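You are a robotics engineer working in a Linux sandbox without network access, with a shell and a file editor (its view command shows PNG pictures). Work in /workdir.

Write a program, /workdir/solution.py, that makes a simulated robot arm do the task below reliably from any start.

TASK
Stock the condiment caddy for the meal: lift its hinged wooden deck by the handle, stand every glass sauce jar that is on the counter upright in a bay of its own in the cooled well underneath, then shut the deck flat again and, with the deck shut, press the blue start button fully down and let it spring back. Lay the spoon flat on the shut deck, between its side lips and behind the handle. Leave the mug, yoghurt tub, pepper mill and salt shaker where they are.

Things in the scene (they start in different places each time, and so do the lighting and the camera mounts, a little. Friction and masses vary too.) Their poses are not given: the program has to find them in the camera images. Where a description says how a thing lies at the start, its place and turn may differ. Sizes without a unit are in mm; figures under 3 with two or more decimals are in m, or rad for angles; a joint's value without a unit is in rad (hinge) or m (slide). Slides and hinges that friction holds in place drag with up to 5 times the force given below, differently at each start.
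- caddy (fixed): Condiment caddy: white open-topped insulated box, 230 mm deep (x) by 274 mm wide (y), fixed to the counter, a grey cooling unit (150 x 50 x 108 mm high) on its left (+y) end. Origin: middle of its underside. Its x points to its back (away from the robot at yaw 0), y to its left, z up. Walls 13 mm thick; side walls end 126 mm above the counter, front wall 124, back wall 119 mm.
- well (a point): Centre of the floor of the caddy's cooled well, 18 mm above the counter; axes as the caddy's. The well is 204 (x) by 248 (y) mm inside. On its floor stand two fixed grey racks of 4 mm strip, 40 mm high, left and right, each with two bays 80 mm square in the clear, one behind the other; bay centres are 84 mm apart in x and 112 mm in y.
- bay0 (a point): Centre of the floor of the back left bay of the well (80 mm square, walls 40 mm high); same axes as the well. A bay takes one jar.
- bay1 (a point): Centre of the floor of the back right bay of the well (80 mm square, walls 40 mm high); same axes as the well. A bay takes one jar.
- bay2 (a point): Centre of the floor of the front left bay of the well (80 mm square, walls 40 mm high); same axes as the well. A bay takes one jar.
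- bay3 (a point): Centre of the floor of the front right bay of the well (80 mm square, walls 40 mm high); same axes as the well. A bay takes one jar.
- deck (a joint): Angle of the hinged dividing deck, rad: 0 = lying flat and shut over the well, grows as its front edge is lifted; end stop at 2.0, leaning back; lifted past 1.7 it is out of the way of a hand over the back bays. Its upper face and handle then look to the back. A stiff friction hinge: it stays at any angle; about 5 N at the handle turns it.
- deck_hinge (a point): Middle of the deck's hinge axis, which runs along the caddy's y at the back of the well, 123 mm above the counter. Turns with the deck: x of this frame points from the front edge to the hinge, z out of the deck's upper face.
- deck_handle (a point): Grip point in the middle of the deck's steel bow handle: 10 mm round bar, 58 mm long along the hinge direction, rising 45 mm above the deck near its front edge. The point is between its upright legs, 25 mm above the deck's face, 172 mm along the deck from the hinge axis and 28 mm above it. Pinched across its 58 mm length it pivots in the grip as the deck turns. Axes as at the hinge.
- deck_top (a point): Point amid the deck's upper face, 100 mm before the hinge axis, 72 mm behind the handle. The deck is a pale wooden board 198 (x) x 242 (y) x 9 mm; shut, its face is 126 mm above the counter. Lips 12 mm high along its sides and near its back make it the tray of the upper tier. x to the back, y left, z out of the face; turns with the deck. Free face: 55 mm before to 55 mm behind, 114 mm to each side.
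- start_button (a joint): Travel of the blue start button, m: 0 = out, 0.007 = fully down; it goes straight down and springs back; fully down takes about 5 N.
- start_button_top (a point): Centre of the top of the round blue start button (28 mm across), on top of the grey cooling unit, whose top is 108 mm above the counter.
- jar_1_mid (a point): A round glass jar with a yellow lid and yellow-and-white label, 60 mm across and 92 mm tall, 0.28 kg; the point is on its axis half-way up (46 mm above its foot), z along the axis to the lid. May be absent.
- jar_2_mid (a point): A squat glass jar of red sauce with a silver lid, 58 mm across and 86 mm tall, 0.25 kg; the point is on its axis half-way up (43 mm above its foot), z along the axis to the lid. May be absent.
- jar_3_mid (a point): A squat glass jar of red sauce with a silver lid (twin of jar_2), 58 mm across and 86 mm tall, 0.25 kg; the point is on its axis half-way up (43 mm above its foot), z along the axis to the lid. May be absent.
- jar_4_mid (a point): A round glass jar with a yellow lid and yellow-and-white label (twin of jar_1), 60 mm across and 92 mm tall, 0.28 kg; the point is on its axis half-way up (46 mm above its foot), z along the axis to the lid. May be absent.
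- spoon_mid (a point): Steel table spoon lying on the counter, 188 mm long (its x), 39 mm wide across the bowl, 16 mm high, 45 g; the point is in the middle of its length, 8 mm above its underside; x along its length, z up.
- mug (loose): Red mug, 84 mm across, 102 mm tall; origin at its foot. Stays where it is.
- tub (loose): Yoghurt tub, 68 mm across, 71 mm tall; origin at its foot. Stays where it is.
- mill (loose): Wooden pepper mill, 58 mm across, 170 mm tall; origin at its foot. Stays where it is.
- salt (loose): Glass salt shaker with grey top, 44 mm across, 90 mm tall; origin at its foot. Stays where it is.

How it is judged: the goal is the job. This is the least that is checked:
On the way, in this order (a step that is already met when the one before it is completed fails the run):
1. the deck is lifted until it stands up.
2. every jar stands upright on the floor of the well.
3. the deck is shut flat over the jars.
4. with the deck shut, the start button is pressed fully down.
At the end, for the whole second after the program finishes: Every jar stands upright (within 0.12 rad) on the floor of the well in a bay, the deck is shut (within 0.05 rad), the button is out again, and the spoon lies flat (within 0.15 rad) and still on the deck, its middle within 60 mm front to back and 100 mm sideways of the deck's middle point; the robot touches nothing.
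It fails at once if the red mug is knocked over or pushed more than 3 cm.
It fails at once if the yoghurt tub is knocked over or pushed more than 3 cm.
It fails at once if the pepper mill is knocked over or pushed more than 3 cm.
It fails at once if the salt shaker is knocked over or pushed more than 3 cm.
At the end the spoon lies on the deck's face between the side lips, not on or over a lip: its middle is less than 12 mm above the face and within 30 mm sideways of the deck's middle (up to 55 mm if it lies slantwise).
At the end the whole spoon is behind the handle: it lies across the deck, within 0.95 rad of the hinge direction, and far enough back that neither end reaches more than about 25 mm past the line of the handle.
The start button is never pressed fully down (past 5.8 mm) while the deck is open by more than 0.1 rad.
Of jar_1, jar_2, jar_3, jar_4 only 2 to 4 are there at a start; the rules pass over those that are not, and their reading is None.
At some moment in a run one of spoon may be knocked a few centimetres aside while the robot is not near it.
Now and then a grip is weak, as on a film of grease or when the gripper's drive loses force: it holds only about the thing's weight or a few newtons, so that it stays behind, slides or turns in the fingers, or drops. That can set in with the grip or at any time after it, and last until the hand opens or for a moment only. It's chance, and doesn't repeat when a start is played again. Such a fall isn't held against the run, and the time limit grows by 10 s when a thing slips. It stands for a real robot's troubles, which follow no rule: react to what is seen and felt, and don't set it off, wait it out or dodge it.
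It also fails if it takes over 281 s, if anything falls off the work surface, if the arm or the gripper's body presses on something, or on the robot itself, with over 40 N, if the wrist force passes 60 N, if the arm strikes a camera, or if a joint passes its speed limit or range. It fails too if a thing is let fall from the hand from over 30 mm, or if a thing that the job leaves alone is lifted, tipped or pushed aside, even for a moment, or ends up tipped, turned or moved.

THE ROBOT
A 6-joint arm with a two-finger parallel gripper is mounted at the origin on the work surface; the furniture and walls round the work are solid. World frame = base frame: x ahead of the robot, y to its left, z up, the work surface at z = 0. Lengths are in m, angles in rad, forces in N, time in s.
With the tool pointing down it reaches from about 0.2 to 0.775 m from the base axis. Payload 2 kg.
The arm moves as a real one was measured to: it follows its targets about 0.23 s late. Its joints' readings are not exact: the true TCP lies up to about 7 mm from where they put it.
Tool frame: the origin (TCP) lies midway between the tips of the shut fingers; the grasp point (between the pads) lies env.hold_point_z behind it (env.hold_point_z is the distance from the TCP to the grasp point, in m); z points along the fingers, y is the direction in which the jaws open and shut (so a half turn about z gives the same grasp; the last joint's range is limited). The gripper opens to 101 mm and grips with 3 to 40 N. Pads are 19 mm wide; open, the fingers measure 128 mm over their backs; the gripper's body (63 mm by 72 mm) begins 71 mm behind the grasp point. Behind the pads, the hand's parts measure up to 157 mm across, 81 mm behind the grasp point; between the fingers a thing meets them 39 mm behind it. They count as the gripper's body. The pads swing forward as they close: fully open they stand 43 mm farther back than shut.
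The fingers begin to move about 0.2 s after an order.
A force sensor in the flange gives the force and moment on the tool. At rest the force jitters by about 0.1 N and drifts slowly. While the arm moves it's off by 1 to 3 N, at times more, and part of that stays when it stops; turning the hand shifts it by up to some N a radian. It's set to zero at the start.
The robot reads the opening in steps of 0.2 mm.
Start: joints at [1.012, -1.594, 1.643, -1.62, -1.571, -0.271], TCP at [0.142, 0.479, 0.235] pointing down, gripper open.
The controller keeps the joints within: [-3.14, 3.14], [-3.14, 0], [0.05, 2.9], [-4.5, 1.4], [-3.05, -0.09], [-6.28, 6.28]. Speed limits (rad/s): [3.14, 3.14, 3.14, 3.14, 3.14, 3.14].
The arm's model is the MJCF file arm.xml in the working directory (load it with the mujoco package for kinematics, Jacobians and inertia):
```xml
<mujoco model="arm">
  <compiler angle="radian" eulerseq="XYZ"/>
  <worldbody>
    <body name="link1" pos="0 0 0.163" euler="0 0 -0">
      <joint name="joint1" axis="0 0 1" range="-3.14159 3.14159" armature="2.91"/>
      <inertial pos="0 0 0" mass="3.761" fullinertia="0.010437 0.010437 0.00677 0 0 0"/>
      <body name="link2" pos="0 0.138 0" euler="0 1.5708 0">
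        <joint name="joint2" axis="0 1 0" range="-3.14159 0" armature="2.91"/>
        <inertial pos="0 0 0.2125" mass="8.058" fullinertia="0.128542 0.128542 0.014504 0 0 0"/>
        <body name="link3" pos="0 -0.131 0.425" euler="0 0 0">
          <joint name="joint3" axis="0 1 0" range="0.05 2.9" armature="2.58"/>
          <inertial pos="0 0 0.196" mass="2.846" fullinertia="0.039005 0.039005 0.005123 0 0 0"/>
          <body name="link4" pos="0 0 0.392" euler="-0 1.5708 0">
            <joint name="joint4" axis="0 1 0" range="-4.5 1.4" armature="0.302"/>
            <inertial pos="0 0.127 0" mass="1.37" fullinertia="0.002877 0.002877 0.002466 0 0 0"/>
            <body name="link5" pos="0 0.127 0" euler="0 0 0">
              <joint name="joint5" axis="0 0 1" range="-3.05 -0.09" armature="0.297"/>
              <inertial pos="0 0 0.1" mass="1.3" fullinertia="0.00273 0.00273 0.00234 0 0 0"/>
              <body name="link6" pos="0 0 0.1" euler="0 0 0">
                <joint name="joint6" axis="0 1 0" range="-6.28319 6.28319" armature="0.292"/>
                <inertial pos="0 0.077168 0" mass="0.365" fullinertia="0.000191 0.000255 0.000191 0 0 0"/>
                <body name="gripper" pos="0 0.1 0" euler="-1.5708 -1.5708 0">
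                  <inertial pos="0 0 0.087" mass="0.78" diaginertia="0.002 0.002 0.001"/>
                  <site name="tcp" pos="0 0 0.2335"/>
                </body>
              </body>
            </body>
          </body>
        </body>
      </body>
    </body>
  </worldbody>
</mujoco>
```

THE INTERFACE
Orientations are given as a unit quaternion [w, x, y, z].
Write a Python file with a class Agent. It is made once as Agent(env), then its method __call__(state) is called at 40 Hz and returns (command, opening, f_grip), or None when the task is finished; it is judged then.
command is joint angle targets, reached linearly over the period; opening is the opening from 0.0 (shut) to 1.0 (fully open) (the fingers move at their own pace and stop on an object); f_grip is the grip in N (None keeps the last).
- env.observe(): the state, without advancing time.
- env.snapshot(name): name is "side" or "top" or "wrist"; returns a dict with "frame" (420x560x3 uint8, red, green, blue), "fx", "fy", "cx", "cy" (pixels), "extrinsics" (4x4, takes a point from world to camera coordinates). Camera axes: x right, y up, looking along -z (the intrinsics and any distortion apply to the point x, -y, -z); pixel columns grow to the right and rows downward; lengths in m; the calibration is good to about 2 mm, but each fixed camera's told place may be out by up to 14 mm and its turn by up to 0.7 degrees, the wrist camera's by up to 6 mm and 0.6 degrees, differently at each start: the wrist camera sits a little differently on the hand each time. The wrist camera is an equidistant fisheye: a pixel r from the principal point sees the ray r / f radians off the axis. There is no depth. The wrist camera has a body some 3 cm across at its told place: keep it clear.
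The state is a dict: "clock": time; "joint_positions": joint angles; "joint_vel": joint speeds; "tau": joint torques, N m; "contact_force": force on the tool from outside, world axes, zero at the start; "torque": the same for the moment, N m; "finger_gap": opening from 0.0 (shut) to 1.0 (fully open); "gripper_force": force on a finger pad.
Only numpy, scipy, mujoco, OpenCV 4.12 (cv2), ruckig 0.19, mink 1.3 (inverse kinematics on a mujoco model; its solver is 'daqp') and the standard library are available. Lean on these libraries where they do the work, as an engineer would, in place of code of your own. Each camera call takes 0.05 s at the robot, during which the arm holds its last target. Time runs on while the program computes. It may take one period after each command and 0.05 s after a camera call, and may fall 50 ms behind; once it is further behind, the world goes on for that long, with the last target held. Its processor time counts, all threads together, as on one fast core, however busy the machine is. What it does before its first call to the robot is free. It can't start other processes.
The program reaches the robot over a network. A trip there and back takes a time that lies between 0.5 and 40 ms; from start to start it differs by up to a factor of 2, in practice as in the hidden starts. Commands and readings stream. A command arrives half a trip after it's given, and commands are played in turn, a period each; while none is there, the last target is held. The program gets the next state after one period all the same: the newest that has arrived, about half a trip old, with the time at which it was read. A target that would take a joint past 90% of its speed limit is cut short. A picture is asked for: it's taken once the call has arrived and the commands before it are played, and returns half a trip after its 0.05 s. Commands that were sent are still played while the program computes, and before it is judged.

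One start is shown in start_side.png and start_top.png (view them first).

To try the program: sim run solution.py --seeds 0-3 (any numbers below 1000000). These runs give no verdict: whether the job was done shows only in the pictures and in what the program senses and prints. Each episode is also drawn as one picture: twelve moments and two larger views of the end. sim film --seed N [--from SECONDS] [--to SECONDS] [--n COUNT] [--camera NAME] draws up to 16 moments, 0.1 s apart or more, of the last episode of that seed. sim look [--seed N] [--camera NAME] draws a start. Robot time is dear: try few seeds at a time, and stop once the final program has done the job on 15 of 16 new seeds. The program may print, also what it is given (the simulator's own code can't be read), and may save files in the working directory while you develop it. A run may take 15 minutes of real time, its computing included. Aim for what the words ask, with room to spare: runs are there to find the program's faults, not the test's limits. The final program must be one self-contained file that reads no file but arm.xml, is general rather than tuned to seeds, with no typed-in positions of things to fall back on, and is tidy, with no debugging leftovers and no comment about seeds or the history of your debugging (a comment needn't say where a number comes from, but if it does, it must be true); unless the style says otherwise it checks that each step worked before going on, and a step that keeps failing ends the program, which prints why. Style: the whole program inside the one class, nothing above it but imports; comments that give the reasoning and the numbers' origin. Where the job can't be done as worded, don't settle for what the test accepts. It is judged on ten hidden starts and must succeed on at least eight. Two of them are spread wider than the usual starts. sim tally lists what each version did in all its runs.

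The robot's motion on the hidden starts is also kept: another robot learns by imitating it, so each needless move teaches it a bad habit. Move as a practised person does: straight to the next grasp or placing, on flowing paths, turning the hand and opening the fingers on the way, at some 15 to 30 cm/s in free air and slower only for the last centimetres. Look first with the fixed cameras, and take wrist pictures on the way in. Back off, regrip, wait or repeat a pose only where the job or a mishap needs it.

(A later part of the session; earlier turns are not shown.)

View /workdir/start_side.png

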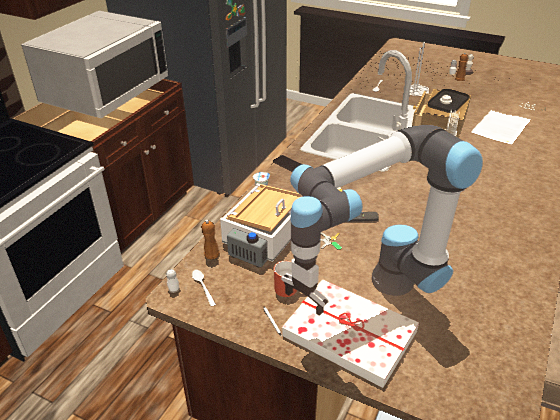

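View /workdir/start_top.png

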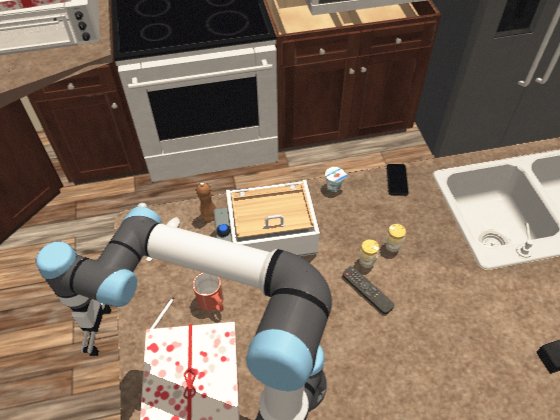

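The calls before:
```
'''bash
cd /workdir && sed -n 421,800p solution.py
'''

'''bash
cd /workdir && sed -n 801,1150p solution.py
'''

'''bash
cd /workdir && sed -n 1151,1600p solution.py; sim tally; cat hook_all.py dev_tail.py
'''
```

```text
        yield from self._wait(0.1)
        self._open(self.STROKE)
        yield
        top, side, wrist = (self._look(name) for name in ("top", "side", "wrist"))
        self.caddy[4] = yield from self._see_deck([wrist, side, top], self.DECK_UP - 0.6, self.DECK_UP + 0.1)
        if self.caddy[4] < 1.7:
            raise self.Trouble(f"it stands at only {self.caddy[4]:.2f} rad")
        yield from self._opened(0.075)
        rise = self._go(z=self._over_deck())
        self.bystanders = yield from self._spot_bystanders([self.first_top, top, side])
        self.jars += self._new_jars(self.glimpsed, self.jars)
        yield from self._until(rise, 0.25)

    def _over_deck(self):
        """TCP height at which the wide-open fingers pass 25 mm above the raised deck's edge."""
        return self.caddy[2] + self.HINGE[2] + 0.195 + 0.025 - self._retreat(self.STROKE)

    def _refind_handle(self):
        """Opens the fingers, sees where the deck has stayed, and goes back to the handle."""
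        self._open(self.STROKE)
        yield from self._opened(0.095)
        views = [self._look(name) for name in ("wrist", "side", "top")]
        self.caddy[4] = max((yield from self._see_deck(views, 0.0, 2.0)), 0.0)
        handle = self._handle_pose(self.caddy[4])
        if np.linalg.norm(handle[:2] - self._goal()[:2]) > 0.02:
            yield from self._until(self._go(z=max(handle[2] + 0.035, self._goal()[2])), 0.15)
            self._go(handle, yaw=handle[3])
            yield from self._over_goal(0.008)
        self._go(handle, handle[2], handle[3], speed=0.15)

    def _reach_over_deck(self):
        """From the well up and over the raised deck's edge, down to the handle behind it."""
        handle = self._handle_pose(self.caddy[4])
        self._go(z=self._over_deck())
        yield from self._above(self.RIM + 0.01)
        self.gap = self.STROKE
        yield from self._above(self._over_deck() - 0.055)
        self._go(handle, yaw=handle[3])
        yield from self._over_goal(0.01)
        self._go(z=handle[2])

    def _shut_deck(self):
        # How far the pads creep varies, so the last 6 mm are felt for.
        near = min(0.035, self.caddy[4])
        yield from self._swing_deck(near)
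        past = self._goal() + self._handle_pose(-0.07) - self._handle_pose(near)
        yield from self._feel_down(past[2], 5.0, 0.0, past)
        self._open(0.076)
        yield
        self.spoon_views = [self._look("side"), self._look("top")]
        yield from self._opened(self.HANDLE_WIDTH + 0.002)
        self._go(z=0.195)
        self.caddy[4] = yield from self._see_deck([self._look("wrist")], -0.03, 0.2)
        if self.caddy[4] > 0.03:
            raise self.Trouble(f"it is still open by {self.caddy[4]:.2f} rad")

    # ------------------------------------------------------------------ button

    def _press_button(self):
        button = self._to_world(self.BUTTON)
        yield from self._above(self.caddy[2] + 0.175)      # clear of the handle
        self._go(button)
        self.gap = 0.0
        yield from self._over_goal(0.02)
        stop = button[2] - 0.007
        self._go(z=stop + 0.003, speed=0.15)
        height = yield from self._feel_down(stop, 7.0)
        yield from self._wait(0.1)
        self._go(z=self.caddy[2] + 0.19)      # the fingers then pass over the mill
        if height is None or abs(height - stop) > 0.004:
            raise self.Trouble("its stop was not felt where it should be")

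    def _refind_button(self):
        self._open(0.076)
        yield from self._until(self._go(z=0.23))
        yield from self._wait(self.LAG)
        caddy, _, met = yield from self._fit_caddy(self._look("wrist"), self.caddy, (0.005, 0.005, 0.005, 0.02, 0.02), (0, 0), (6, 3, 2))
        if met > 0.4:
            self.caddy = caddy

    # ------------------------------------------------------------------ jars

    def _travel(self, pose, z=None):
        """Sets off for a place beside or in the caddy, keeping clear of the raised deck."""
        def by_deck(p):
            return (p[..., 0] > 0.05) & (np.abs(p[..., 1]) < 0.2)

        here, there = self._to_caddy(self._goal()[:3]), self._to_caddy(pose[:3])
        if self._goal()[2] > self._over_deck() - 0.01:
            self._go(pose, yaw=pose[3])
            while self.strokes and by_deck(self._to_caddy(self._pose()[:3])):
                yield
            self._go(z=z, speed=0.15)
            return
        if by_deck(here + np.linspace(0, 1, 30)[:, None] * (there - here)).any():
            outer = max(here[1], there[1], key=abs)
            self._go(self._to_world(np.array([0.02, np.sign(outer) * np.clip(abs(outer), 0.2, 0.22), 0])),
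                     yaw=(self._goal()[3] + pose[3]) / 2)
            yield from self._over_goal(0.04, 0.4)
        self._go(pose, z, pose[3])

    def _jar_grasp(self, jar):
        """Pose, opening and merit of the roomiest grasp that needs little turning."""
        kind = self.JARS[jar.kind]
        others = [other for other in self.jars if other is not jar]
        gap, options = kind.width + 0.02, []
        for turn in np.arange(-1.6, 1.61, 0.2):
            pose = np.r_[jar.at, self.caddy[2] + kind.height - kind.depth, self._wrap(self._facing() + turn, jar.at), 0.0]
            room = min(self._clearance(pose, gap, others), 0.02)
            options.append((room - 0.003 * abs(pose[3] - self._facing()), pose))
        merit, pose = max(options, key=lambda option: option[0])
        return pose, gap, merit

    def _new_jars(self, seen, known):
        """Those of some sighted jars that stand on the counter where nothing is known to be."""
        taken = self.bystanders + self._posts(known)
        return [jar for jar in seen if not self._over_box(np.r_[jar.at, 0])
                and all(np.linalg.norm(jar.at - post[:2]) > post[2] + 0.02 for post in taken)]

    def _stow_jar(self):
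        if not self.jars:
            return
        if not self.free_bays:
            raise RuntimeError("there is a jar left but no free bay")
        # Nearest to the caddy first, so that none is carried over the others, unless it is hemmed in.
        jar = max(self.jars, key=lambda j: self._jar_grasp(j)[2] - 0.03 * np.linalg.norm(j.at - self.caddy[:2]))
        self.wanted = jar
        yield from self._pick_jar(jar)
        jar.handled = True
        bay = self.free_bays[0]
        yield from self._place_jar(jar, self._to_world(np.r_[bay, self.FLOOR]))
        self._strike_off(jar, bay)
        if not self.jars and self.free_bays:
            self.jars = self._new_jars((yield from self._spot_jars(self._look("top"), self.caddy[2])), [])

    def _strike_off(self, jar, bay):
        self.jars = [other for other in self.jars if other is not jar]
        self.free_bays = [other for other in self.free_bays if other != bay]

    def _pick_jar(self, jar):
        kind = self.JARS[jar.kind]
        grasp, gap, _ = self._jar_grasp(jar)
        yield from self._above(self.caddy[2] + self.RIM)
        yield from self._travel(grasp, 0.18)
        self.gap = gap
        yield from self._over_goal(0.025)
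        while self._pose()[2] > 0.19:
            yield
        self._go(z=grasp[2], speed=0.18)
        yield from self._wait(0.15)
        view = self._look("wrist")
        top = np.r_[jar.at, self.caddy[2] + kind.height]
        top, met = yield from self._fit_lid(view, jar.kind, top, (16, 5, 2))
        if met < 0.6:
            raise self.Trouble("it is not where it was seen")
        jar.at = top[:2]
        self._go(top)
        yield from self._arrive()
        yield from self._close(15.0, 0.045, kind.width + 0.005)

    def _place_jar(self, jar, bay):
        kind = self.JARS[jar.kind]
        hang = kind.height - kind.depth
        self._go(z=self.caddy[2] + self.RIM + hang + 0.035)
        yield from self._above(self.caddy[2] + hang + 0.08)
        yield from self._travel(np.r_[bay, self._facing(), 0])
        yield from self._over_goal(0.03)
        # Quickly down to 15 mm above the racks, which are 40 mm high.
        fall = self._go(z=bay[2] + hang + 0.055, speed=0.2)
        view = self._look("wrist")
        # The picture is newer than the last state, so the hand's pose is taken from it.
        place, turn = self._tool_in(view)
        top = yield from self._see_lid(view, jar.kind, place + (0, 0, kind.depth))
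        held = np.array([0, 0, kind.depth]) if top is None else self._turn(self._goal()) @ ((top - place) @ turn)
        floor = bay[2] + kind.height - held[2]
        self._go(bay - held)
        yield from self._until(fall, 0.25)
        # A jar that has turned in the fingers has its foot out along the hand's x.
        for shift in (0.0, 0.012, -0.012):
            self._go(bay - held + shift * self._heading(self._facing()))
            if shift:
                yield from self._arrive()
            self._go(z=floor + 0.002, speed=0.08 if top is not None and not shift else 0.03)
            height = yield from self._feel_down(floor, 4.0, 0.012)
            if height is None or height < floor + 0.025:
                break
            print("The jar met the rack.")
            yield from self._until(self._go(z=height + 0.008))
        width = self._width()
        self._open(width + 0.012)
        yield from self._opened(width + 0.003)
        self._go(z=0.18 if len(self.jars) > 1 else self._over_deck())
        if not (yield from self._stands_in(self._look("wrist"), jar.kind, bay)):
            raise self.Trouble("it is not seen standing there")

    def _stands_in(self, view, kind, bay):
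        """Whether a lid is where that of a jar upright on a bay's floor must be; the bay leaves 11 mm."""
        expected = bay + (0, 0, self.JARS[kind].height)
        top = yield from self._see_lid(view, kind, expected + (0, 0, 0.004))
        return top is not None and np.hypot(*(top - expected)[:2]) < 0.018 and abs(top[2] - expected[2]) < 0.008

    def _refind_jars(self):
        """Finds the jar that was missed or lost, wherever it has come to rest."""
        jar = self.wanted
        self._open(max(self._width(), 0.07))
        yield from self._opened(0.066)
        yield from self._until(self._go(z=max(self._goal()[2], 0.18)))
        self.gap = self.STROKE
        yield from self._wait(self.LAG)
        # Most often it has just stayed behind, and there is no need to go higher.
        if (yield from self._account_for(jar, self._look("wrist"))):
            return
        yield from self._until(self._go(z=self._over_deck()), 0.2)
        lost_at = self._goal()[:3]
        for vantage in (lost_at, np.r_[jar.at, 0], self._to_world(np.array([0.02, 0, 0])), lost_at * (0.65, 1, 1)):
            yield from self._until(self._go(vantage, yaw=self._facing()))
            yield from self._wait(0.5)
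            view = self._look("wrist")
            if (yield from self._account_for(jar, view)):
                return
            fallen = yield from self._spot_fallen(view, jar.kind, vantage[:2] - (0.05, 0), 0.27, self._standing(jar))
            if fallen is not None:
                yield from self._right_jar(jar, fallen)
                return
        if jar.handled:
            raise RuntimeError("a dropped jar is neither upright nor flat on its side within sight")
        print("A closer look shows no jar there.")
        self._strike_off(jar, None)

    def _standing(self, but):
        """Posts for all that stands on the counter or in the bays, except one jar."""
        filled = [[*self._to_world(np.r_[bay, 0])[:2], 0.03, 0.11] for bay in self.BAYS if bay not in self.free_bays]
        return self.bystanders + self._posts([jar for jar in self.jars if jar is not but]) + filled

    def _account_for(self, jar, view):
        """Looks for a jar upright on the counter or in a free bay, and notes where it is."""
        seen = yield from self._spot_jars(view, self.caddy[2], view.eye[:2], (0.45, 0.45))
        for new in self._new_jars(seen, [other for other in self.jars if other is not jar]):
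            if new.kind == jar.kind:
                jar.at = new.at
                return True
        for bay in self.free_bays:
            if (yield from self._stands_in(view, jar.kind, self._to_world(np.r_[bay, self.FLOOR]))):
                self._strike_off(jar, bay)
                return True
        return False

    def _right_jar(self, jar, fallen):
        """Picks up a jar that lies on its side and stands it on a bare part of the counter."""
        kind, others = self.JARS[jar.kind], [other for other in self.jars if other is not jar]
        gap, ahead = kind.width + 0.016, self.env.hold_point_z + self._retreat(kind.width)
        # The camera goes at the lid's end, to come out on top when the hand is tipped.
        yield from self._until(self._go(fallen, yaw=self._wrap(fallen[3], fallen)))
        yield from self._wait(self.LAG)
        fallen = yield from self._spot_fallen(self._look("wrist"), jar.kind, fallen[:2], 0.11, self._standing(jar))
        if fallen is None:
            raise self.Trouble("the fallen jar has rolled on")
        grasps = [np.r_[fallen[:3] + slide * self._heading(fallen[3]) - (0, 0, ahead), self._wrap(fallen[3], fallen), 0.0]
                  for slide in (0.0, -0.012)]
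        grasp = max(grasps, key=lambda pose: min(self._clearance(pose, gap, others), 0.008))
        if self._clearance(grasp, gap, others) < -0.003:
            raise RuntimeError("a fallen jar lies where the hand has no room")
        self.gap = gap
        yield from self._until(self._go(grasp, yaw=grasp[3]), 0.1)
        yield from self._until(self._go(z=grasp[2] + 0.06), 0.2)
        self._go(z=grasp[2], speed=0.018)       # slowly: what it lies on is not known
        height = yield from self._feel_down(grasp[2], 4.0, 0.0)
        if height is not None:
            if height > grasp[2] + 0.02:
                raise self.Trouble("the hand met something on its way to the fallen jar")
            self._go(z=height + 0.012)
        yield from self._close(30.0, 0.045, kind.width + 0.008)
        yield from self._until(self._go(z=0.24), 0.2)
        # Tipped by 1.3 rad the hand still clears the counter, and the jar is set down 0.27 rad
        # from upright, half of what it rights itself from.
        pitch, (spot, back) = 1.3, self._free_spot()
        foot = kind.height / 2 * np.sin(pitch) + kind.width / 2 * np.cos(pitch)
        self._go(spot, yaw=self._wrap(back + np.pi, spot), speed=0.2)
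        yield from self._over_goal(0.05, 0.3)
        yield from self._until(self._go(pitch=pitch, speed=0.2), 0.4)
        touch = self.caddy[2] + foot - ahead * np.cos(pitch)
        self._go(z=touch + 0.012, speed=0.15)
        yield from self._feel_down(touch, 4.0, 0.02)
        self._open(gap + 0.015)
        yield from self._opened(gap + 0.01)
        jar.at = (spot + 0.04 * self._heading(back))[:2]
        yield from self._until(self._go(spot + 0.07 * self._heading(back), touch + 0.03, speed=0.15), 0.25)
        yield from self._until(self._go(z=0.2), 0.3)
        yield from self._until(self._go(jar.at, pitch=0.0))
        yield from self._wait(self.LAG)
        if not (yield from self._account_for(jar, self._look("wrist"))):
            raise self.Trouble("the fallen jar did not stay upright")

    # ------------------------------------------------------------------ spoon

    def _spoon_grasp(self, spoon):
        """The grasp near the spoon's middle with room for hand and camera: pose, opening, and
        how far ahead of the spoon's middle, along the tool's x, it is."""
        options = []
        for flip in (0, np.pi):
            yaw = self._wrap(spoon[3] + flip, spoon)
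            for offset in (0.005, -0.01, 0.018, -0.025, -0.04):
                # To the touch the spoon is a wedge from handle to bowl, wider than its neck looks.
                gap = 0.031 + 0.15 * offset + 0.012
                pose = np.r_[spoon[:3] + offset * self._heading(spoon[3]), yaw, 0.0]
                merit = (min(self._clearance(pose, gap), 0.015) - 0.1 * abs(offset - 0.005)
                         - 0.002 * abs(yaw - self._goal()[3]))
                options.append((merit, pose, gap, offset * np.cos(flip)))
        return max(options, key=lambda option: option[0])[1:]

    def _lay_spoon(self):
        ahead, hang = yield from self._pick_spoon()
        # High enough to swing the spoon over the mill and the handle.
        self._go(z=self.caddy[2] + 0.21)
        yield from self._above(self.caddy[2] + 0.145)
        yaw = min((self._facing() + side * np.pi / 2 for side in (-1, 1)), key=lambda a: abs(a - self._goal()[3]))
        spot = self._to_world(self.TRAY)
        self._go(spot + ahead * self._heading(yaw), yaw=yaw)
        yield from self._over_goal(0.015, 0.1)
        yield from self._until(self._go(z=spot[2] + hang + 0.028, speed=0.18), 0.25)
        self._go(z=spot[2] + hang + 0.002, speed=0.07)
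        yield from self._feel_down(spot[2] + hang, 3.0)
        width = self._width()
        self._open(width + 0.012)
        yield from self._opened(width + 0.003)
        yield from self._until(self._go(z=self.caddy[2] + 0.2))
        spoon = yield from self._spot_spoon(self._look("wrist"), spot[2], spot[:2], (0.15, 0.15))
        if spoon is None or not self._well_laid(spoon):
            raise self.Trouble("it is not seen lying across the deck's middle")

    def _well_laid(self, spoon):
        x, y, z = self._to_caddy(spoon[:3]) - self.TRAY
        return abs(x) < 0.025 and abs(y) < 0.018 and abs(z) < 0.005 and abs(np.cos(spoon[3] - self.caddy[3])) < 0.25

    def _find_spoon(self):
        """The spoon on the counter or, after a mishap, on the deck."""
        for level in (0.0, self.RIM):
            for view in self.spoon_views:
                spoon = yield from self._spot_spoon(view, self.caddy[2] + level)
                if spoon is not None and self._over_box(spoon[:3]) == (level > 0):
                    return spoon
        raise self.Trouble("it is not to be seen")

    def _pick_spoon(self):
        """Grasps the spoon; returns the grasp's offset along it and its height above its underside."""
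        spoon = yield from self._find_spoon()
        level = spoon[2]
        yield from self._above(self.caddy[2] + 0.15)
        grasp, self.gap, _ = self._spoon_grasp(spoon)
        yield from self._until(self._go(grasp, yaw=grasp[3]), 0.3)
        # It may have been knocked aside since the fixed cameras saw it.
        spoon = yield from self._spot_spoon(self._look("wrist"), level, spoon[:2], (0.19, 0.19))
        if spoon is None:
            raise self.Trouble("it is not where it was seen")
        grasp, self.gap, ahead = self._spoon_grasp(spoon)
        self._go(grasp, yaw=grasp[3])
        yield from self._over_goal(0.015, 0.1)
        # The tips swing 3 mm forward as they close, and should end just off the surface.
        hang = 0.0045 - self._retreat(self.gap)
        fall = self._go(z=level + hang + 0.025, speed=0.2)
        yield from self._wait(0.4)
        closer = yield from self._spot_spoon(self._look("wrist"), level, spoon[:2], (0.16, 0.16))
        if closer is not None:
            if np.linalg.norm(closer[:2] - spoon[:2]) > 0.012:
                raise self.Trouble("it has moved")
            yaw = grasp[3] + (closer[3] - spoon[3] + np.pi) % (2 * np.pi) - np.pi
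            self._go(closer[:3] + ahead * self._heading(yaw), yaw=yaw)
        yield from self._until(fall, 0.25)
        self._go(z=level + hang, speed=0.02 if self.retrying else 0.08)
        # The surface's height is known from the caddy; only after a miss is it felt for.
        if (yield from self._feel_down(level + hang, 3.0, 0.012 if self.retrying else 0.0)) is not None:
            self._go(z=self._goal()[2] + 0.004)
        yield from self._close(20.0, 0.012, 0.042)
        return ahead, hang

    def _refind_spoon(self):
        self._open(0.045)
        yield from self._opened(0.04)
        yield from self._until(self._go(z=self.caddy[2] + 0.21))
        yield from self._wait(0.5)
```

```text
        self.spoon_views = [self._look(name) for name in ("wrist", "side", "top")]

    # ------------------------------------------------------------------ pictures

    def _look(self, name):
        """A picture with its corrected pose and its colours as log ratios.

        Ratios do not change in shadow or with exposure. `warm` is about 0 on white, grey
        and steel, higher on the brown counter and higher again on wood.
        """
        raw = self.env.snapshot(name)
        r, g, b = cv2.split(cv2.LUT(raw["frame"], self.log_table))
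        view = SimpleNamespace(
            name=name, told=raw["extrinsics"], focal=np.array([raw["fx"], raw["fy"]]),
            centre=np.array([raw["cx"], raw["cy"]]), warm=(r + g) / 2 - b, red=r - g,
            yellow=g - b, light=cv2.max(cv2.max(r, g), b))
        self._correct(view, self.mount[name])
        return view

    @staticmethod
    def _correct(view, error):
        """Applies a mounting error (shift, rotation vector, in camera axes) to a view."""
        turn = cv2.Rodrigues(np.asarray(error[3:], float))[0]
        view.rot, view.shift = turn @ view.told[:3, :3], turn @ view.told[:3, 3] + error[:3]
        view.eye = -view.shift @ view.rot
        return view

    @staticmethod
    def _project(view, points):
        c = (points @ view.rot.T + view.shift) * (1, -1, -1)
        if view.name == "wrist":
            r = np.hypot(c[..., 0], c[..., 1]) + 1e-9
            scale = np.arctan2(r, c[..., 2]) / r
        else:
            scale = 1 / c[..., 2]
        return view.centre + view.focal * c[..., :2] * scale[..., None]

    @staticmethod
    def _sample(image, pixels):
        """Interpolated values at pixel positions; NaN outside the picture."""
        grid = pixels.astype(np.float32).reshape(len(pixels), -1, 2)
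        values = cv2.remap(image, grid, None, cv2.INTER_LINEAR, borderValue=(np.nan,) * 4)
        return values.reshape(pixels.shape[:-1] + image.shape[2:])

    def _plan_view(self, view, height, step, centre=(0.45, 0.0), half=(0.36, 0.72)):
        """The view's channels on a level plane, less their medians (the counter's colour)."""
        x, y = (np.arange(c - h, c + h, step) for c, h in zip(centre, half))
        plan = SimpleNamespace(points=np.stack(np.broadcast_arrays(x[:, None], y, height), -1))
        pixels = self._project(view, plan.points)
        for name in ("warm", "red", "yellow", "light"):
            values = self._sample(getattr(view, name), pixels)
            setattr(plan, name, np.nan_to_num(values - self._counter(view, name)))
        return plan

    def _counter(self, view, channel):
        """The counter's value in a channel: the median over the arm's reach, black left out."""
        if not hasattr(view, "bare"):
            grid = np.mgrid[0.0:0.75:0.02, -0.6:0.6:0.02, 0:1].reshape(3, -1).T
            pixels = self._project(view, grid)
            pixels = pixels[self._sample(view.light, pixels) > 3.5]
            warm = self._sample(view.warm, pixels)
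            # White and grey things can fill half the view; they all lie below the counter.
            low, high = np.percentile(warm, [10, 75])
            view.bare = pixels[warm > (low + high) / 2]
        return float(np.median(self._sample(getattr(view, channel), view.bare)))

    @staticmethod
    def _peaks(score, floor, spacing, count):
        """Indices of the highest separate maxima of a score map."""
        score = score.copy()
        for _ in range(count):
            _, top, _, (j, i) = cv2.minMaxLoc(score)
            if top < floor:
                return
            yield i, j
            cv2.circle(score, (j, i), spacing, -np.inf, -1)

    @staticmethod
    def _spot_filter(image, step, inner, outer):
        """Mean within `inner` of each cell, less the mean of a ring outside `outer`."""
        n = int(outer / step) + 3
        r = np.hypot(*np.mgrid[-n:n + 1, -n:n + 1]) * step
        disc, ring = r <= inner, (r >= outer) & (r <= outer + 2 * step)
        return cv2.filter2D(image, -1, disc / disc.sum() - ring / ring.sum())

    def _normals(self, view, points, along, rising):
        """Pixels of model edge points and the unit normals there, pointing like `rising`."""
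        pixels = self._project(view, points)
        tangent = self._project(view, points + 1e-3 * along) - pixels
        normal = tangent[:, ::-1] * (-1, 1) / np.linalg.norm(tangent, axis=1, keepdims=True)
        if rising is not None:
            side = np.sum((self._project(view, points + 1e-3 * rising) - pixels) * normal, axis=1)
            normal *= np.sign(side)[:, None]
        return pixels, normal

    def _rise(self, image, pixels, normal, cap):
        """Mean rise of an image across edges; capped, so that no few strong ones decide."""
        rise = self._sample(image, pixels + 2 * normal) - self._sample(image, pixels - 2 * normal)
        return np.clip(np.nan_to_num(rise), -cap, cap).mean(axis=-1) / cap

    def _edges(self, image, pixels, normal, reach):
        """The steepest rise within `reach` pixels along each normal, and its size.

        In an image of several channels any change counts as a rise.
        """
        s = np.arange(-reach - 1, reach + 1.01, 0.5)
        values = self._sample(image, pixels[:, None] + normal[:, None] * s[:, None])
        rise = np.nan_to_num(values[:, 3:] - values[:, :-3])
        if rise.ndim == 3:
            rise = np.linalg.norm(rise, axis=2)
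        rows, best = np.arange(len(rise)), rise.argmax(axis=1).clip(1, len(s) - 5)
        a, b, c = (rise[rows, best + k] for k in (-1, 0, 1))
        offset = s[best] + 0.75 + 0.25 * np.clip((a - c) / np.minimum(a - 2 * b + c, -1e-6), -1, 1)
        return pixels + normal * offset[:, None], b

    def _fit(self, view, image, outline, pixels_of, start, prior, spread, reaches, least):
        """Pulls a model onto the edges of a picture.

        outline(x) gives the model's edge pixels and normals, pixels_of(x) the same points
        for other parameters. Returns the parameters and the share of the points that were
        met. Yields between rounds, so that the arm keeps moving.
        """
        x, met = np.array(start, float), 0.0
        for reach in reaches:
            pixels, normal = outline(x)
            found, rise = self._edges(image, pixels, normal, reach)
            good = rise > least
            if image.ndim == 2 and image is not view.light:
                # In the hand's black the colour ratios are only noise.
                for side in (3, -3):
                    good &= self._sample(view.light, found + side * normal) > 3.4
            if good.sum() < 6:
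                return x, 0.0

            def misses(z):
                miss = np.sum((pixels_of(prior + z * spread) - found) * normal, axis=1)[good]
                return np.concatenate([miss / (0.3 * reach), z])

            def loss(squares):
                # Cauchy on the edges, plain squares on the prior.
                rho = np.array([np.log1p(squares), 1 / (1 + squares), -1 / (1 + squares) ** 2])
                rho[:, -len(x):] = squares[-len(x):], np.ones(len(x)), np.zeros(len(x))
                return rho

            result = least_squares(misses, (x - prior) / spread, loss=loss, max_nfev=8, ftol=1e-3)
            x = prior + result.x * spread
            met = np.sum(np.abs(result.fun[:-len(x)]) * 0.3 * reach < 1.5) / len(good)
            yield
        return x, met

    def _calibrate_wrist(self, view):
        """Finds the wrist camera's true mount from where it sees the open fingers."""
        ends = self.HAND_EDGES
        u = np.linspace(0, 1, 8)[:, None]
        points = (ends[:, :1] * (1 - u) + ends[:, 1:] * u).reshape(-1, 3)
        along = np.repeat(ends[:, 1] - ends[:, 0], len(u), axis=0)
        place, turn = self._tool()
        points = np.vstack([points, points * (1, -1, 1)]) @ turn.T + place
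        along = np.vstack([along, along * (-1, 1, -1)]) @ turn.T

        def pixels_of(error):
            return self._project(self._correct(view, error), points)

        def outline(error):
            return self._normals(self._correct(view, error), points, along, None)

        # The told place may be out by 6 mm, which is a dozen pixels at the fingers.
        shifts = np.mgrid[-7:8, -7:8, -4:5:4].reshape(3, -1).T / 1000
        pixels = self._project(self._correct(view, np.zeros(6)), points + (shifts @ view.rot)[:, None])
        best = shifts[np.argmax(self._rise(view.light, pixels, outline(np.zeros(6))[1], 0.5))]
        error, met = yield from self._fit(
            view, view.light, outline, pixels_of, np.r_[best, 0, 0, 0], np.zeros(6),
            np.repeat([0.003, 0.005], 3), (4, 2), 0.1)
        if met > 0.6:
            self.mount["wrist"] = error
        return met > 0.6

    # ------------------------------------------------------------------ the caddy

    def _frames(self, caddy):
        """Rotations and origins of the box and the deck; caddy = x, y, z, yaw, deck angle."""
        box = cv2.Rodrigues(np.array([0, 0, caddy[3]]))[0]
        deck = box @ cv2.Rodrigues(np.array([0, caddy[4], 0]))[0]
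        return np.array([box, deck]), np.array([caddy[:3], caddy[:3] + box @ self.HINGE])

    def _to_world(self, point):
        turns, origins = self._frames(self.caddy)
        return turns[0] @ point + origins[0]

    def _to_caddy(self, points):
        turns, origins = self._frames(self.caddy)
        return (points - origins[0]) @ turns[0]

    def _over_box(self, points):
        return np.all(np.abs(self._to_caddy(points)[..., :2]) < (0.115, 0.137), axis=-1)

    def _caddy_outline(self, view, caddy):
        """Visible points of the caddy's outlines at which white or steel meets wood or counter.

        Returns whether each is on the deck, its place in that frame, and in the world the
        edge's direction and the side to which the colour gets warmer.
        """
        on_deck, wood = self.PARTS[:, 0].astype(int), self.PARTS[:, 1]
        centre, half, rounding = (self.PARTS[:, k] / 1000 for k in (slice(2, 5), slice(5, 8), 8))
        turns, origins = (a[on_deck] for a in self._frames(caddy))
        eye = np.einsum("bji,bj->bi", turns, view.eye - origins) - centre
        rows = []
        for b, core in enumerate(half - rounding[:, None]):
            for axis in np.eye(3)[core > 0.008]:
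                length = core @ axis
                steps = np.linspace(-0.9, 0.9, max(5, int(length / 0.006)))[:, None] * length * axis
                for side in (1, -1):
                    # The edge that the line of sight grazes on this side of the box.
                    graze = side * self._cross(axis, eye[b])
                    graze = side * self._cross(axis, eye[b] - np.sign(graze) * core)
                    graze /= np.linalg.norm(graze)
                    edge = centre[b] + np.sign(graze) * core + graze * rounding[b] + steps
                    rows.append(np.hstack([edge, np.tile([*axis, *graze, b], (len(edge), 1))]))
        rows = np.vstack(rows)
        part = rows[:, 9].astype(int)
        points, along, outward = (np.einsum("nij,nj->ni", turns[part], rows[:, k:k + 3]) for k in (0, 3, 6))
        points += origins[part]

        def first_hit(targets):
            """How far behind each target the sight line first meets another part, and which."""
            rays = np.einsum("bji,nj->nbi", turns, targets - view.eye)
            a, b = (-half - eye) / rays, (half - eye) / rays
            enter, leave = np.minimum(a, b).max(axis=2), np.maximum(a, b).min(axis=2)
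            enter[enter > leave] = np.inf
            enter[np.arange(len(part)), part] = np.inf
            return (enter.min(axis=1) - 1) * np.linalg.norm(targets - view.eye, axis=1), enter.argmin(axis=1)

        beyond, backdrop = first_hit(points + 0.003 * outward)
        step = np.where(np.isfinite(beyond), wood[backdrop], 0.5) - wood[part]
        keep = (step != 0) & (beyond > -0.008) & (first_hit(points - 0.002 * outward)[0] > -0.003)
        return on_deck[part][keep], rows[keep, :3], along[keep], (outward * np.sign(step)[:, None])[keep]

    @staticmethod
    def _cross(a, b):
        return np.array([a[1] * b[2] - a[2] * b[1], a[2] * b[0] - a[0] * b[2], a[0] * b[1] - a[1] * b[0]])

    def _caddy_points(self, caddy, on_deck, local):
        turns, origins = self._frames(caddy)
        return np.einsum("nij,nj->ni", turns[on_deck], local) + origins[on_deck]

    def _caddy_match(self, view, caddy, shifts):
        """How well the caddy's outlines meet the picture, for each of some shifts."""
        on_deck, local, along, rising = self._caddy_outline(view, caddy)
        points = self._caddy_points(caddy, on_deck, local)
        normal = self._normals(view, points, along, rising)[1]
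        return self._rise(view.warm, self._project(view, points + shifts[:, None]), normal, 0.15)

    def _fit_caddy(self, view, caddy, caddy_spread, mount_spread, reaches):
        """Fits the caddy and the view's mount, each as far as its spread allows."""
        model = []

        def outline(x):
            model[:] = self._caddy_outline(self._correct(view, x[5:]), x[:5])
            return self._normals(view, self._caddy_points(x[:5], *model[:2]), *model[2:])

        def pixels_of(x):
            return self._project(self._correct(view, x[5:]), self._caddy_points(x[:5], *model[:2]))

        start = np.r_[caddy, self.mount[view.name]]
        spread = np.r_[caddy_spread, np.repeat(mount_spread, 3)] + 1e-6
        x, met = yield from self._fit(view, view.warm, outline, pixels_of, start, start, spread, reaches, 0.06)
        self._correct(view, x[5:])
        return x[:5], x[5:], met

    def _spot_caddy(self, top):
        """The caddy's rough pose from above: a wooden board in a white frame."""
        step = 0.006
        plan = self._plan_view(top, self.RIM, step)
        image = np.clip(plan.yellow, -0.15, 0.15)
        x, y = np.mgrid[-31:32, -31:32] * step
        best = -np.inf, None
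        for yaw in np.arange(-0.8, 0.81, 0.08):
            u, v = x * np.cos(yaw) + y * np.sin(yaw), np.abs(y * np.cos(yaw) - x * np.sin(yaw))
            board = (u > -0.04) & (u < 0.09) & (v < 0.115)   # less the front, which lifts when ajar
            frame = (np.abs(u) < 0.115) & (v < 0.137) & ((np.abs(u) > 0.102) | (v > 0.124))
            score = cv2.filter2D(image, -1, board / board.sum() - frame / frame.sum())
            _, high, _, (j, i) = cv2.minMaxLoc(score)
            if high > best[0]:
                best = high, np.r_[plan.points[i, j, :2], 0, yaw, 0]
        return best[1]

    def _search_caddy(self, view, caddy, radius, step, angles):
        """The best match among shifts within a radius and some deck angles."""
        shifts = np.mgrid[-radius:radius + 1e-6:step, -radius:radius + 1e-6:step, 0:1].reshape(3, -1).T
        best = -np.inf, None
        for angle in angles:
            score = self._caddy_match(view, np.r_[caddy[:4], angle], shifts)
            if score.max() > best[0]:
                best = score.max(), np.r_[caddy[:3] + shifts[score.argmax()], caddy[3], angle]
            yield
        return best[1]

    def _see_deck(self, views, low, high):
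        """The deck's angle between two bounds at which its outlines best meet some views."""
        best = -np.inf, None
        for first in np.arange(low, high, 0.12):
            angles, score = first + np.arange(0, 0.12, 0.006), 0.0
            for view in views:
                caddy = np.r_[self.caddy[:4], first + 0.06]
                on_deck, local, along, rising = self._caddy_outline(view, caddy)
                on_deck, local, along, rising = (a[on_deck == 1] for a in (on_deck, local, along, rising))
                normal = self._normals(view, self._caddy_points(caddy, on_deck, local), along, rising)[1]
                points = np.array([self._caddy_points(np.r_[caddy[:4], a], on_deck, local) for a in angles])
                score = score + self._rise(view.warm, self._project(view, points), normal, 0.3)
            # An edge is met over a few steps; smoothing finds their middle.
            score = np.convolve(np.pad(score, 1, "edge"), (1, 2, 1), "valid")
            best = max(best, (score.max(), angles[score.argmax()]))
            yield
        return best[1]

    # ------------------------------------------------------------------ jars and spoon

    @staticmethod
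    def _circle():
        """Outward normals and tangents round a level circle."""
        angle = np.linspace(0, 2 * np.pi, 40, endpoint=False)
        return np.c_[np.cos(angle), np.sin(angle), 0 * angle], np.c_[-np.sin(angle), np.cos(angle), 0 * angle]

    def _lid_rim(self, view, kind, top):
        """A lid's outline about the centre of its top; on the camera's side it is the skirt's foot."""
        outward = self._circle()[0]
        rim = outward * self.JARS[kind].lid
        rim[:, 2] = np.where(np.sum((view.eye - top - rim) * outward, axis=1) > 0, -0.010, -0.001)
        return rim

    def _fit_lid(self, view, kind, centre, reaches, lift_spread=0.001):
        """Fits a lid's outline; returns the centre of its top and the share of edge met."""
        outward, along = self._circle()
        rim = self._lid_rim(view, kind, centre)
        image, rising = (view.yellow, -outward) if kind == "yellow" else (view.warm + view.red, outward)
        return (yield from self._fit(
            view, image, lambda x: self._normals(view, x + rim, along, rising),
            lambda x: self._project(view, x + rim), centre, centre,
            np.array([0.02, 0.02, lift_spread]), reaches, 0.06))

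    def _see_lid(self, view, kind, top):
        """A lid in or just under the hand: the centre of its top, or None.

        Silver on the well's grey has no edge in colour, so brightness counts here as well.
        The lid's size in the picture gives its height.
        """
        image = cv2.merge([0.4 * view.light, view.yellow, view.red])
        outward, along = self._circle()
        rim = self._lid_rim(view, kind, top)
        shifts = np.mgrid[-12:13:2, -10:11:2, -24:7:3].reshape(3, -1).T / 1000 @ (self._tool_in(view)[1] * (1, 1, -1)).T
```

```text
        normal = self._normals(view, top + rim, along, outward)[1]
        pixels = self._project(view, top + rim + shifts[:, None])
        change = np.linalg.norm(self._sample(image, pixels + 1.5 * normal) - self._sample(image, pixels - 1.5 * normal), axis=2)
        top = top + shifts[np.minimum(np.nan_to_num(change), 0.25).mean(axis=1).argmax()]
        yield
        top, met = yield from self._fit(
            view, image, lambda x: self._normals(view, x + rim, along, outward),
            lambda x: self._project(view, x + rim), top, top, np.full(3, 0.005), (3, 2), 0.08)
        # A jar that stands on its head shows a circle too, but of its sauce's colour.
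        face = self._project(view, top + 0.6 * rim * (1, 1, 0))
        yellow, red = (np.median(self._sample(channel, face)) for channel in (view.yellow, view.red))
        return top if met > 0.55 and (yellow - red > 0.3 if kind == "yellow" else red < 0.15) else None

    def _spot_jars(self, view, foot, centre=(0.45, 0.0), half=(0.36, 0.72)):
        """The jars that stand at height `foot` in a view, found by their lids."""
        step = 0.004
        plan = self._plan_view(view, foot + 0.084, step, centre, half)
        yield
        # A yellow lid is yellower than any wood without being redder; silver is pale and cool.
        likeness = {"yellow": np.clip((plan.yellow - plan.red - 0.1) / 0.25, 0, 1) * (plan.red < 0.16),
                    "red": np.clip(-(plan.warm + plan.red) / 0.3, 0, 1) * (plan.light > -0.6)}
        jars = []
        for kind, image in likeness.items():
            score = self._spot_filter(image, step, 0.025, 0.034)
            for i, j in self._peaks(score, 0.4, 12, 7):
                top = np.r_[plan.points[i, j, :2], foot + self.JARS[kind].height]
                if kind == "red" and not self._holds_sauce(view, top):
                    continue
                reach = max(2.0, 0.007 * view.focal[0] / np.linalg.norm(view.eye - top))
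                top, met = yield from self._fit_lid(view, kind, top, (reach, 2))
                if met > 0.65:
                    jars.append(SimpleNamespace(kind=kind, at=top[:2], handled=False))
        return jars

    def _holds_sauce(self, view, top):
        """Tells a silver lid from other pale round things: red under it, and no print on it."""
        disc = np.mgrid[-16:17:4, -16:17:4, 0:1].reshape(3, -1).T / 1000
        lid = self._sample(view.warm, self._project(view, top + disc))
        if not np.std(lid) < 0.12:
            return False
        bearing = np.arctan2(*(view.eye - top)[1::-1]) + np.linspace(-1.1, 1.1, 9)[:, None]
        side = np.stack(np.broadcast_arrays(0.027 * np.cos(bearing), 0.027 * np.sin(bearing),
                                            np.linspace(-0.07, -0.02, 8)), -1)
        red = self._sample(view.red, self._project(view, top + side))
        return np.mean(red > self._counter(view, "red") + 0.1) > 0.15

    def _spot_fallen(self, view, kind, centre, half, standing):
        """A jar on its side on the counter or the racks: its middle and its lid's bearing, or None.

        It is a rectangle of edges with the jar's colour at the right end. Things that stand
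        look much the same from aside, so their colour is blotted out.
        """
        step, size, best = 0.003, self.JARS[kind], (0.8, None)
        x, y = np.mgrid[-22:23, -22:23] * step
        for on_racks in (False, True):
            level = self.caddy[2] + size.width / 2 + on_racks * (self.FLOOR + 0.04)
            plan = self._plan_view(view, level, step, centre, (half, half))
            hue = plan.yellow - plan.red
            colour = np.clip((hue - 0.1) / 0.25 if kind == "yellow" else (-hue - 0.08) / 0.12, 0, 1)
            colour *= (plan.light > -0.9) & (plan.red > -0.35) & (plan.yellow > -0.35)     # not black, green or blue
            for px, py, radius, height in standing:
                axis = np.array([[px, py, 0], [px, py, height]]) - view.eye
                ends = view.eye + axis * ((level - view.eye[2]) / axis[:, 2:]) - plan.points[0, 0]
                cv2.line(colour, *np.int32(ends[:, 1::-1] / step).tolist(), 0, int(2.6 * radius / step))
            image = cv2.merge([np.float32(c) for c in (0.4 * plan.light, plan.yellow, plan.red)])
            slope = [cv2.Sobel(image, -1, *order) / 4 for order in ((0, 1), (1, 0))]
            bare = np.clip(1.5 - np.hypot(plan.yellow, plan.red) / 0.08, 0, 1)
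            allowed = self._over_box(plan.points) == on_racks
            for yaw in np.arange(0, 2 * np.pi, np.pi / 24):
                c, s = np.cos(yaw), np.sin(yaw)
                u, v = (x * c + y * s) / (size.height / 2), np.abs(y * c - x * s) / (size.width / 2)
                across, along = (np.minimum(np.linalg.norm(a * slope[0] + b * slope[1], axis=2) / 0.15, 1)
                                 for a, b in ((-s, c), (c, s)))
                lid, body = (u > 0.75) & (u < 0.98) & (v < 0.75), (u > -0.85) & (u < 0.1) & (v < 0.75)
                own, other = (lid, body) if kind == "yellow" else (body, lid)
                around = (np.abs(u) < 1.4) & (v < 1.5) & ((np.abs(u) > 1.2) | (v > 1.2))
                sides, caps = (np.abs(u) < 0.8) & (np.abs(v - 0.97) < 0.06), (np.abs(np.abs(u) - 1) < 0.04) & (v < 0.7)
                score = (cv2.filter2D(colour, -1, own / own.sum() - 0.3 * other / other.sum() - around / around.sum())
                         - cv2.filter2D(bare, -1, body / body.sum())
                         + cv2.filter2D(across, -1, 0.4 * sides / sides.sum()) + cv2.filter2D(along, -1, 0.2 * caps / caps.sum()))
                _, high, _, (j, i) = cv2.minMaxLoc(score * allowed)
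                if high > best[0]:
                    best = high, np.r_[plan.points[i, j], yaw]
            yield
        return best[1]

    def _free_spot(self):
        """A bare place on the counter, and the bearing from it in which a low hand has room."""
        step = 0.01
        plan = self._plan_view(self.first_top, 0.0, step, (0.3, 0.0), (0.6, 0.9))
        bare = (np.abs(plan.yellow) < 0.1) & (np.abs(plan.red) < 0.1)
        for x, y, radius, _ in self._posts(self.jars):
            bare &= np.linalg.norm(plan.points[..., :2] - (x, y), axis=2) > radius
        room = step * cv2.distanceTransform(cv2.medianBlur(bare.astype(np.uint8), 3), cv2.DIST_L2, 3)
        options = []
        for bearing in np.arange(-1.4, 1.41, 0.1):
            for reach, slant in ((r, s) for r in (0.34, 0.38, 0.42) for s in (-0.6, 0, 0.6)):
                spot, back = reach * self._heading(bearing), bearing + slant
                line = spot + np.linspace(0, 0.32, 9)[:, None] * self._heading(back) - plan.points[0, 0]
                clear = np.nan_to_num(self._sample(room, line[:, 1::-1] / step)).min()
                options.append((min(clear, 0.1) - 0.05 * np.linalg.norm(spot - self._goal()[:3]), spot, back))
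        return max(options, key=lambda option: option[0])[1:]

    def _spoon_shape(self):
        """Points round the spoon's outline, their directions and outward normals."""
        half = self.SPOON
        loop = np.vstack([half, half[::-1] * (1, -1, 1), half[:1]])
        along = np.diff(loop, axis=0)
        points = (loop[:-1, None] + along[:, None] * np.array([[0.25], [0.75]])).reshape(-1, 3)
        along = np.repeat(along / np.linalg.norm(along, axis=1, keepdims=True), 2, axis=0)
        return points, along, np.cross((0, 0, 1), along)

    def _spot_spoon(self, view, level, centre=(0.45, 0.0), half=(0.36, 0.72)):
        """The spoon on a level surface: its middle and the bearing of its bowl, or None.

        Pale spots of the bowl's size are tried with the handle in every direction.
        """
        step = 0.003
        plan = self._plan_view(view, level + 0.008, step, centre, half)
        yield
        steel = np.clip(-plan.warm / 0.2, 0, 1) * (plan.light > -0.9)
        points, along, outward = self._spoon_shape()
        spine = np.c_[np.linspace(-0.088, 0.088, 30), np.zeros((30, 2))]
        probes = np.vstack([spine, points - 0.004 * outward * (points[:, :1] > 0.035), points + 0.007 * outward])
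        weights = np.r_[np.full(30, 1 / 30), (points[:, 0] > 0.035) / 48, np.full(len(points), -1.5 / len(points))]
        yaws = np.arange(0, 2 * np.pi, 0.04)
        bowl = np.array([0.062, 0, 0])
        offsets = np.einsum("aij,nj->ani", Rotation.from_euler("z", yaws[:, None]).as_matrix(), probes - bowl)
        best = 0.6, None
        for i, j in self._peaks(self._spot_filter(steel, step, 0.018, 0.032), 0.3, 5, 14):
            score = np.nan_to_num(self._sample(steel, offsets[..., 1::-1] / step + (j, i))) @ weights
            if score.max() > best[0]:
                yaw = yaws[score.argmax()]
                middle = plan.points[i, j, :2] - bowl[0] * np.array([np.cos(yaw), np.sin(yaw)])
                best = score.max(), np.r_[middle, level, yaw]
        yield
        if best[1] is None:
            return None

        def turn(x):
            return cv2.Rodrigues(np.array([0, 0, x[3]]))[0].T

        reach = max(2.0, 0.006 * view.focal[0] / np.linalg.norm(view.eye - best[1][:3]))
        spoon, met = yield from self._fit(
            view, view.warm,
            lambda x: self._normals(view, x[:3] + points @ turn(x), along @ turn(x), outward @ turn(x)),
            lambda x: self._project(view, x[:3] + points @ turn(x)),
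            best[1], best[1], np.array([0.01, 0.01, 0.001, 0.1]), (reach, 2), 0.05)
        return spoon if met > 0.5 else None

    def _spot_tub(self, top):
        """The tub, by its lid: a pale disc streaked with blue."""
        step = 0.003
        plan = self._plan_view(top, 0.071, step)
        pale = np.clip(-plan.warm / 0.2, 0, 1) * (plan.light > 0)
        blue = np.clip((-plan.warm - plan.red - 0.55) / 0.15, 0, 1) * (plan.light > -0.3)
        streaks = cv2.blur(np.abs(blue - cv2.blur(blue, (7, 7))), (17, 17))
        score = self._spot_filter(pale, step, 0.03, 0.042) * streaks
        return [[*plan.points[i, j, :2], 0.036, 0.071] for i, j in self._peaks(score, 0.1, 1, 1)]

    def _spot_bystanders(self, views):
        """Tub, mug, mill and salt as rows of x, y, radius, height; the first view is from the top.

        The last three are where their colour lies along an upright axis in most of the views.
        Other pale things can pass for the salt, so its two best places are both avoided.
        """
        things = [(0.042, 0.102, 1, (0.01, 0.04), lambda p: (p.red - p.yellow - 0.2) / 0.3),
                  (0.029, 0.170, 1, (0.01, 0.07, 0.13), lambda p: np.minimum(p.yellow - 0.08, p.red - 0.06) / 0.12),
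                  (0.022, 0.090, 2, (0.01, 0.04, 0.07), lambda p: -p.warm / 0.2)]
        step, plans, found = 0.006, {}, self._spot_tub(views[0])
        for level in (0.01, 0.04, 0.07, 0.13):
            yield
            plans[level] = [self._plan_view(view, level, step) for view in views]
        points = plans[0.01][0].points
        local = self._to_caddy(points)
        free = (np.abs(local[..., 0]) > 0.125) | (np.abs(local[..., 1] - 0.025) > 0.172)
        for radius, height, count, levels, likeness in things:
            yield
            # Not at the arm's foot, nor where something else has been found.
            for x, y, taken, _ in [(0, 0, 0.2, 0), *found, *self._posts(self.jars)]:
                free &= np.linalg.norm(points[..., :2] - (x, y), axis=2) > taken + radius
            images = [[np.clip(likeness(plan), 0, 1) * (plan.light > -0.9) for plan in plans[level]] for level in levels]
            score = self._spot_filter(np.min(images, axis=0).mean(axis=0), step, 0.7 * radius, radius + 0.012)
            found += [[*points[i, j, :2], radius, height] for i, j in self._peaks(score * free, 0.08, 10, count)]
        return found
version 1, grab.py: 2 runs, on seeds 0-1; peak wrist force 0 N, highest fall 0 mm, largest shift of a thing to be left alone 0 mm
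version 2, explore.py: 1 runs, on seeds 2; peak wrist force 1 N, highest fall 0 mm, largest shift of a thing to be left alone 0 mm
version 3, dev.py: 1 runs, on seeds 0; peak wrist force 56 N, highest fall 0 mm, largest shift of a thing to be left alone 0 mm
version 4, dev_swing.py: 1 runs, on seeds 1; peak wrist force 41 N, highest fall 0 mm, largest shift of a thing to be left alone 0 mm
version 5, dev.py: 6 runs, on seeds 2-7; peak wrist force 34 N, highest fall 0 mm, largest shift of a thing to be left alone 0 mm
version 6, dev_drop.py: 6 runs, on seeds 8-13; peak wrist force 16 N, highest fall 123 mm, largest shift of a thing to be left alone 0 mm
version 7, dev_drop.py: 3 runs, on seeds 10,12-13; peak wrist force 46 N, highest fall 124 mm, largest shift of a thing to be left alone 0 mm
version 8, dev_drop.py: 2 runs, on seeds 3,12; peak wrist force 63 N, highest fall 168 mm, largest shift of a thing to be left alone 0 mm
The program as it stands hasn't run.
def HOOK(s):
    t=s.state['clock']; H=s.__dict__.setdefault('H',dict(n=0,held=False,at=None,undo=None,seen=set()))
    held=s.held is not None
    if held and not H['held']:
        what='spoon' if s.held<.04 else 'jar' if s.grip==15 and s.wanted is not None and s.jars else 'up' if not s.bystanders else 'down'
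        if what not in H['seen'] and what in PLAN(s):
            H['seen'].add(what); H['at']=t+PLAN(s)[what]-.2; print('forced slip',what,round(t,1))
    H['held']=held
    if H['at'] and t>H['at']: H['at']=None; H['undo']=t+.3; s.gap=s._width()+.014
    if H['undo'] and t>H['undo']:
        H['undo']=None
        if s.held is not None: s.gap=0
def PLAN(s): return dict(up=.9,jar=.55,down=.8,spoon=1.2) if s.caddy[1]>0 else dict(up=1.7,jar=.2,down=1.5,spoon=2.3)


import pickle as _pk, os as _os, time as _tm, traceback as _tb
_Base = Agent
HOOK=None
class Agent(_Base):
    def __init__(s, env):
        s.shots=[]; s.log=[]; s.ev=[]; s.name=str(_tm.time_ns())[5:14]
        class E:
            hold_point_z=env.hold_point_z
            def observe(_): return env.observe()
            def snapshot(_,n):
                x=env.snapshot(n); s.shots.append(dict(x,name=n,t=s.state['clock'],where=s.where(),width=s._width(),caddy=None if s.caddy is None else s.caddy.copy(),mount={k:v.copy() for k,v in s.mount.items()})); return x
        super().__init__(E())
        for n in [n for n in dir(_Base) if n in ('_fit_caddy _close _feel_down _spot_spoon _spot_bystanders _swing_deck _calibrate_wrist _spot_jars _lift_deck _stow_jar _shut_deck _press_button _lay_spoon _see_deck _see_lid _spot_fallen _free_spotX _find_spoon _right_jar').split()]:
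            def wrap(f,n=n):
                def g(*a,**k):
                    r=yield from f(*a,**k); s.ev.append((s.state['clock'],n,getattr(a[0],'name','') if a else '',r)); return r
                return g
            setattr(s,n,wrap(getattr(s,n)))
    def where(s):
        import sys
        f=sys._getframe(3); return f'{f.f_code.co_name}:{f.f_lineno}'
    def __call__(s,st):
        t=_tm.process_time()
        try:
            r=super().__call__(st)
            if HOOK: HOOK(s)
        except Exception: print(_tb.format_exc()); r=None
        if r is not None: s.log.append(dict(st,cmd=np.array(r[0]),op=r[1],pose=s._pose(),cpu=_tm.process_time()-t))
        if r is None or (np.linalg.norm(st['contact_force'])>45 and not getattr(s,'dumped',0)):
            s.dumped=1; _pk.dump((s.shots,s.log,s.ev),open(f'/workdir/data/run{s.name}.pkl','wb')); print('log',s.name)
        return r
```

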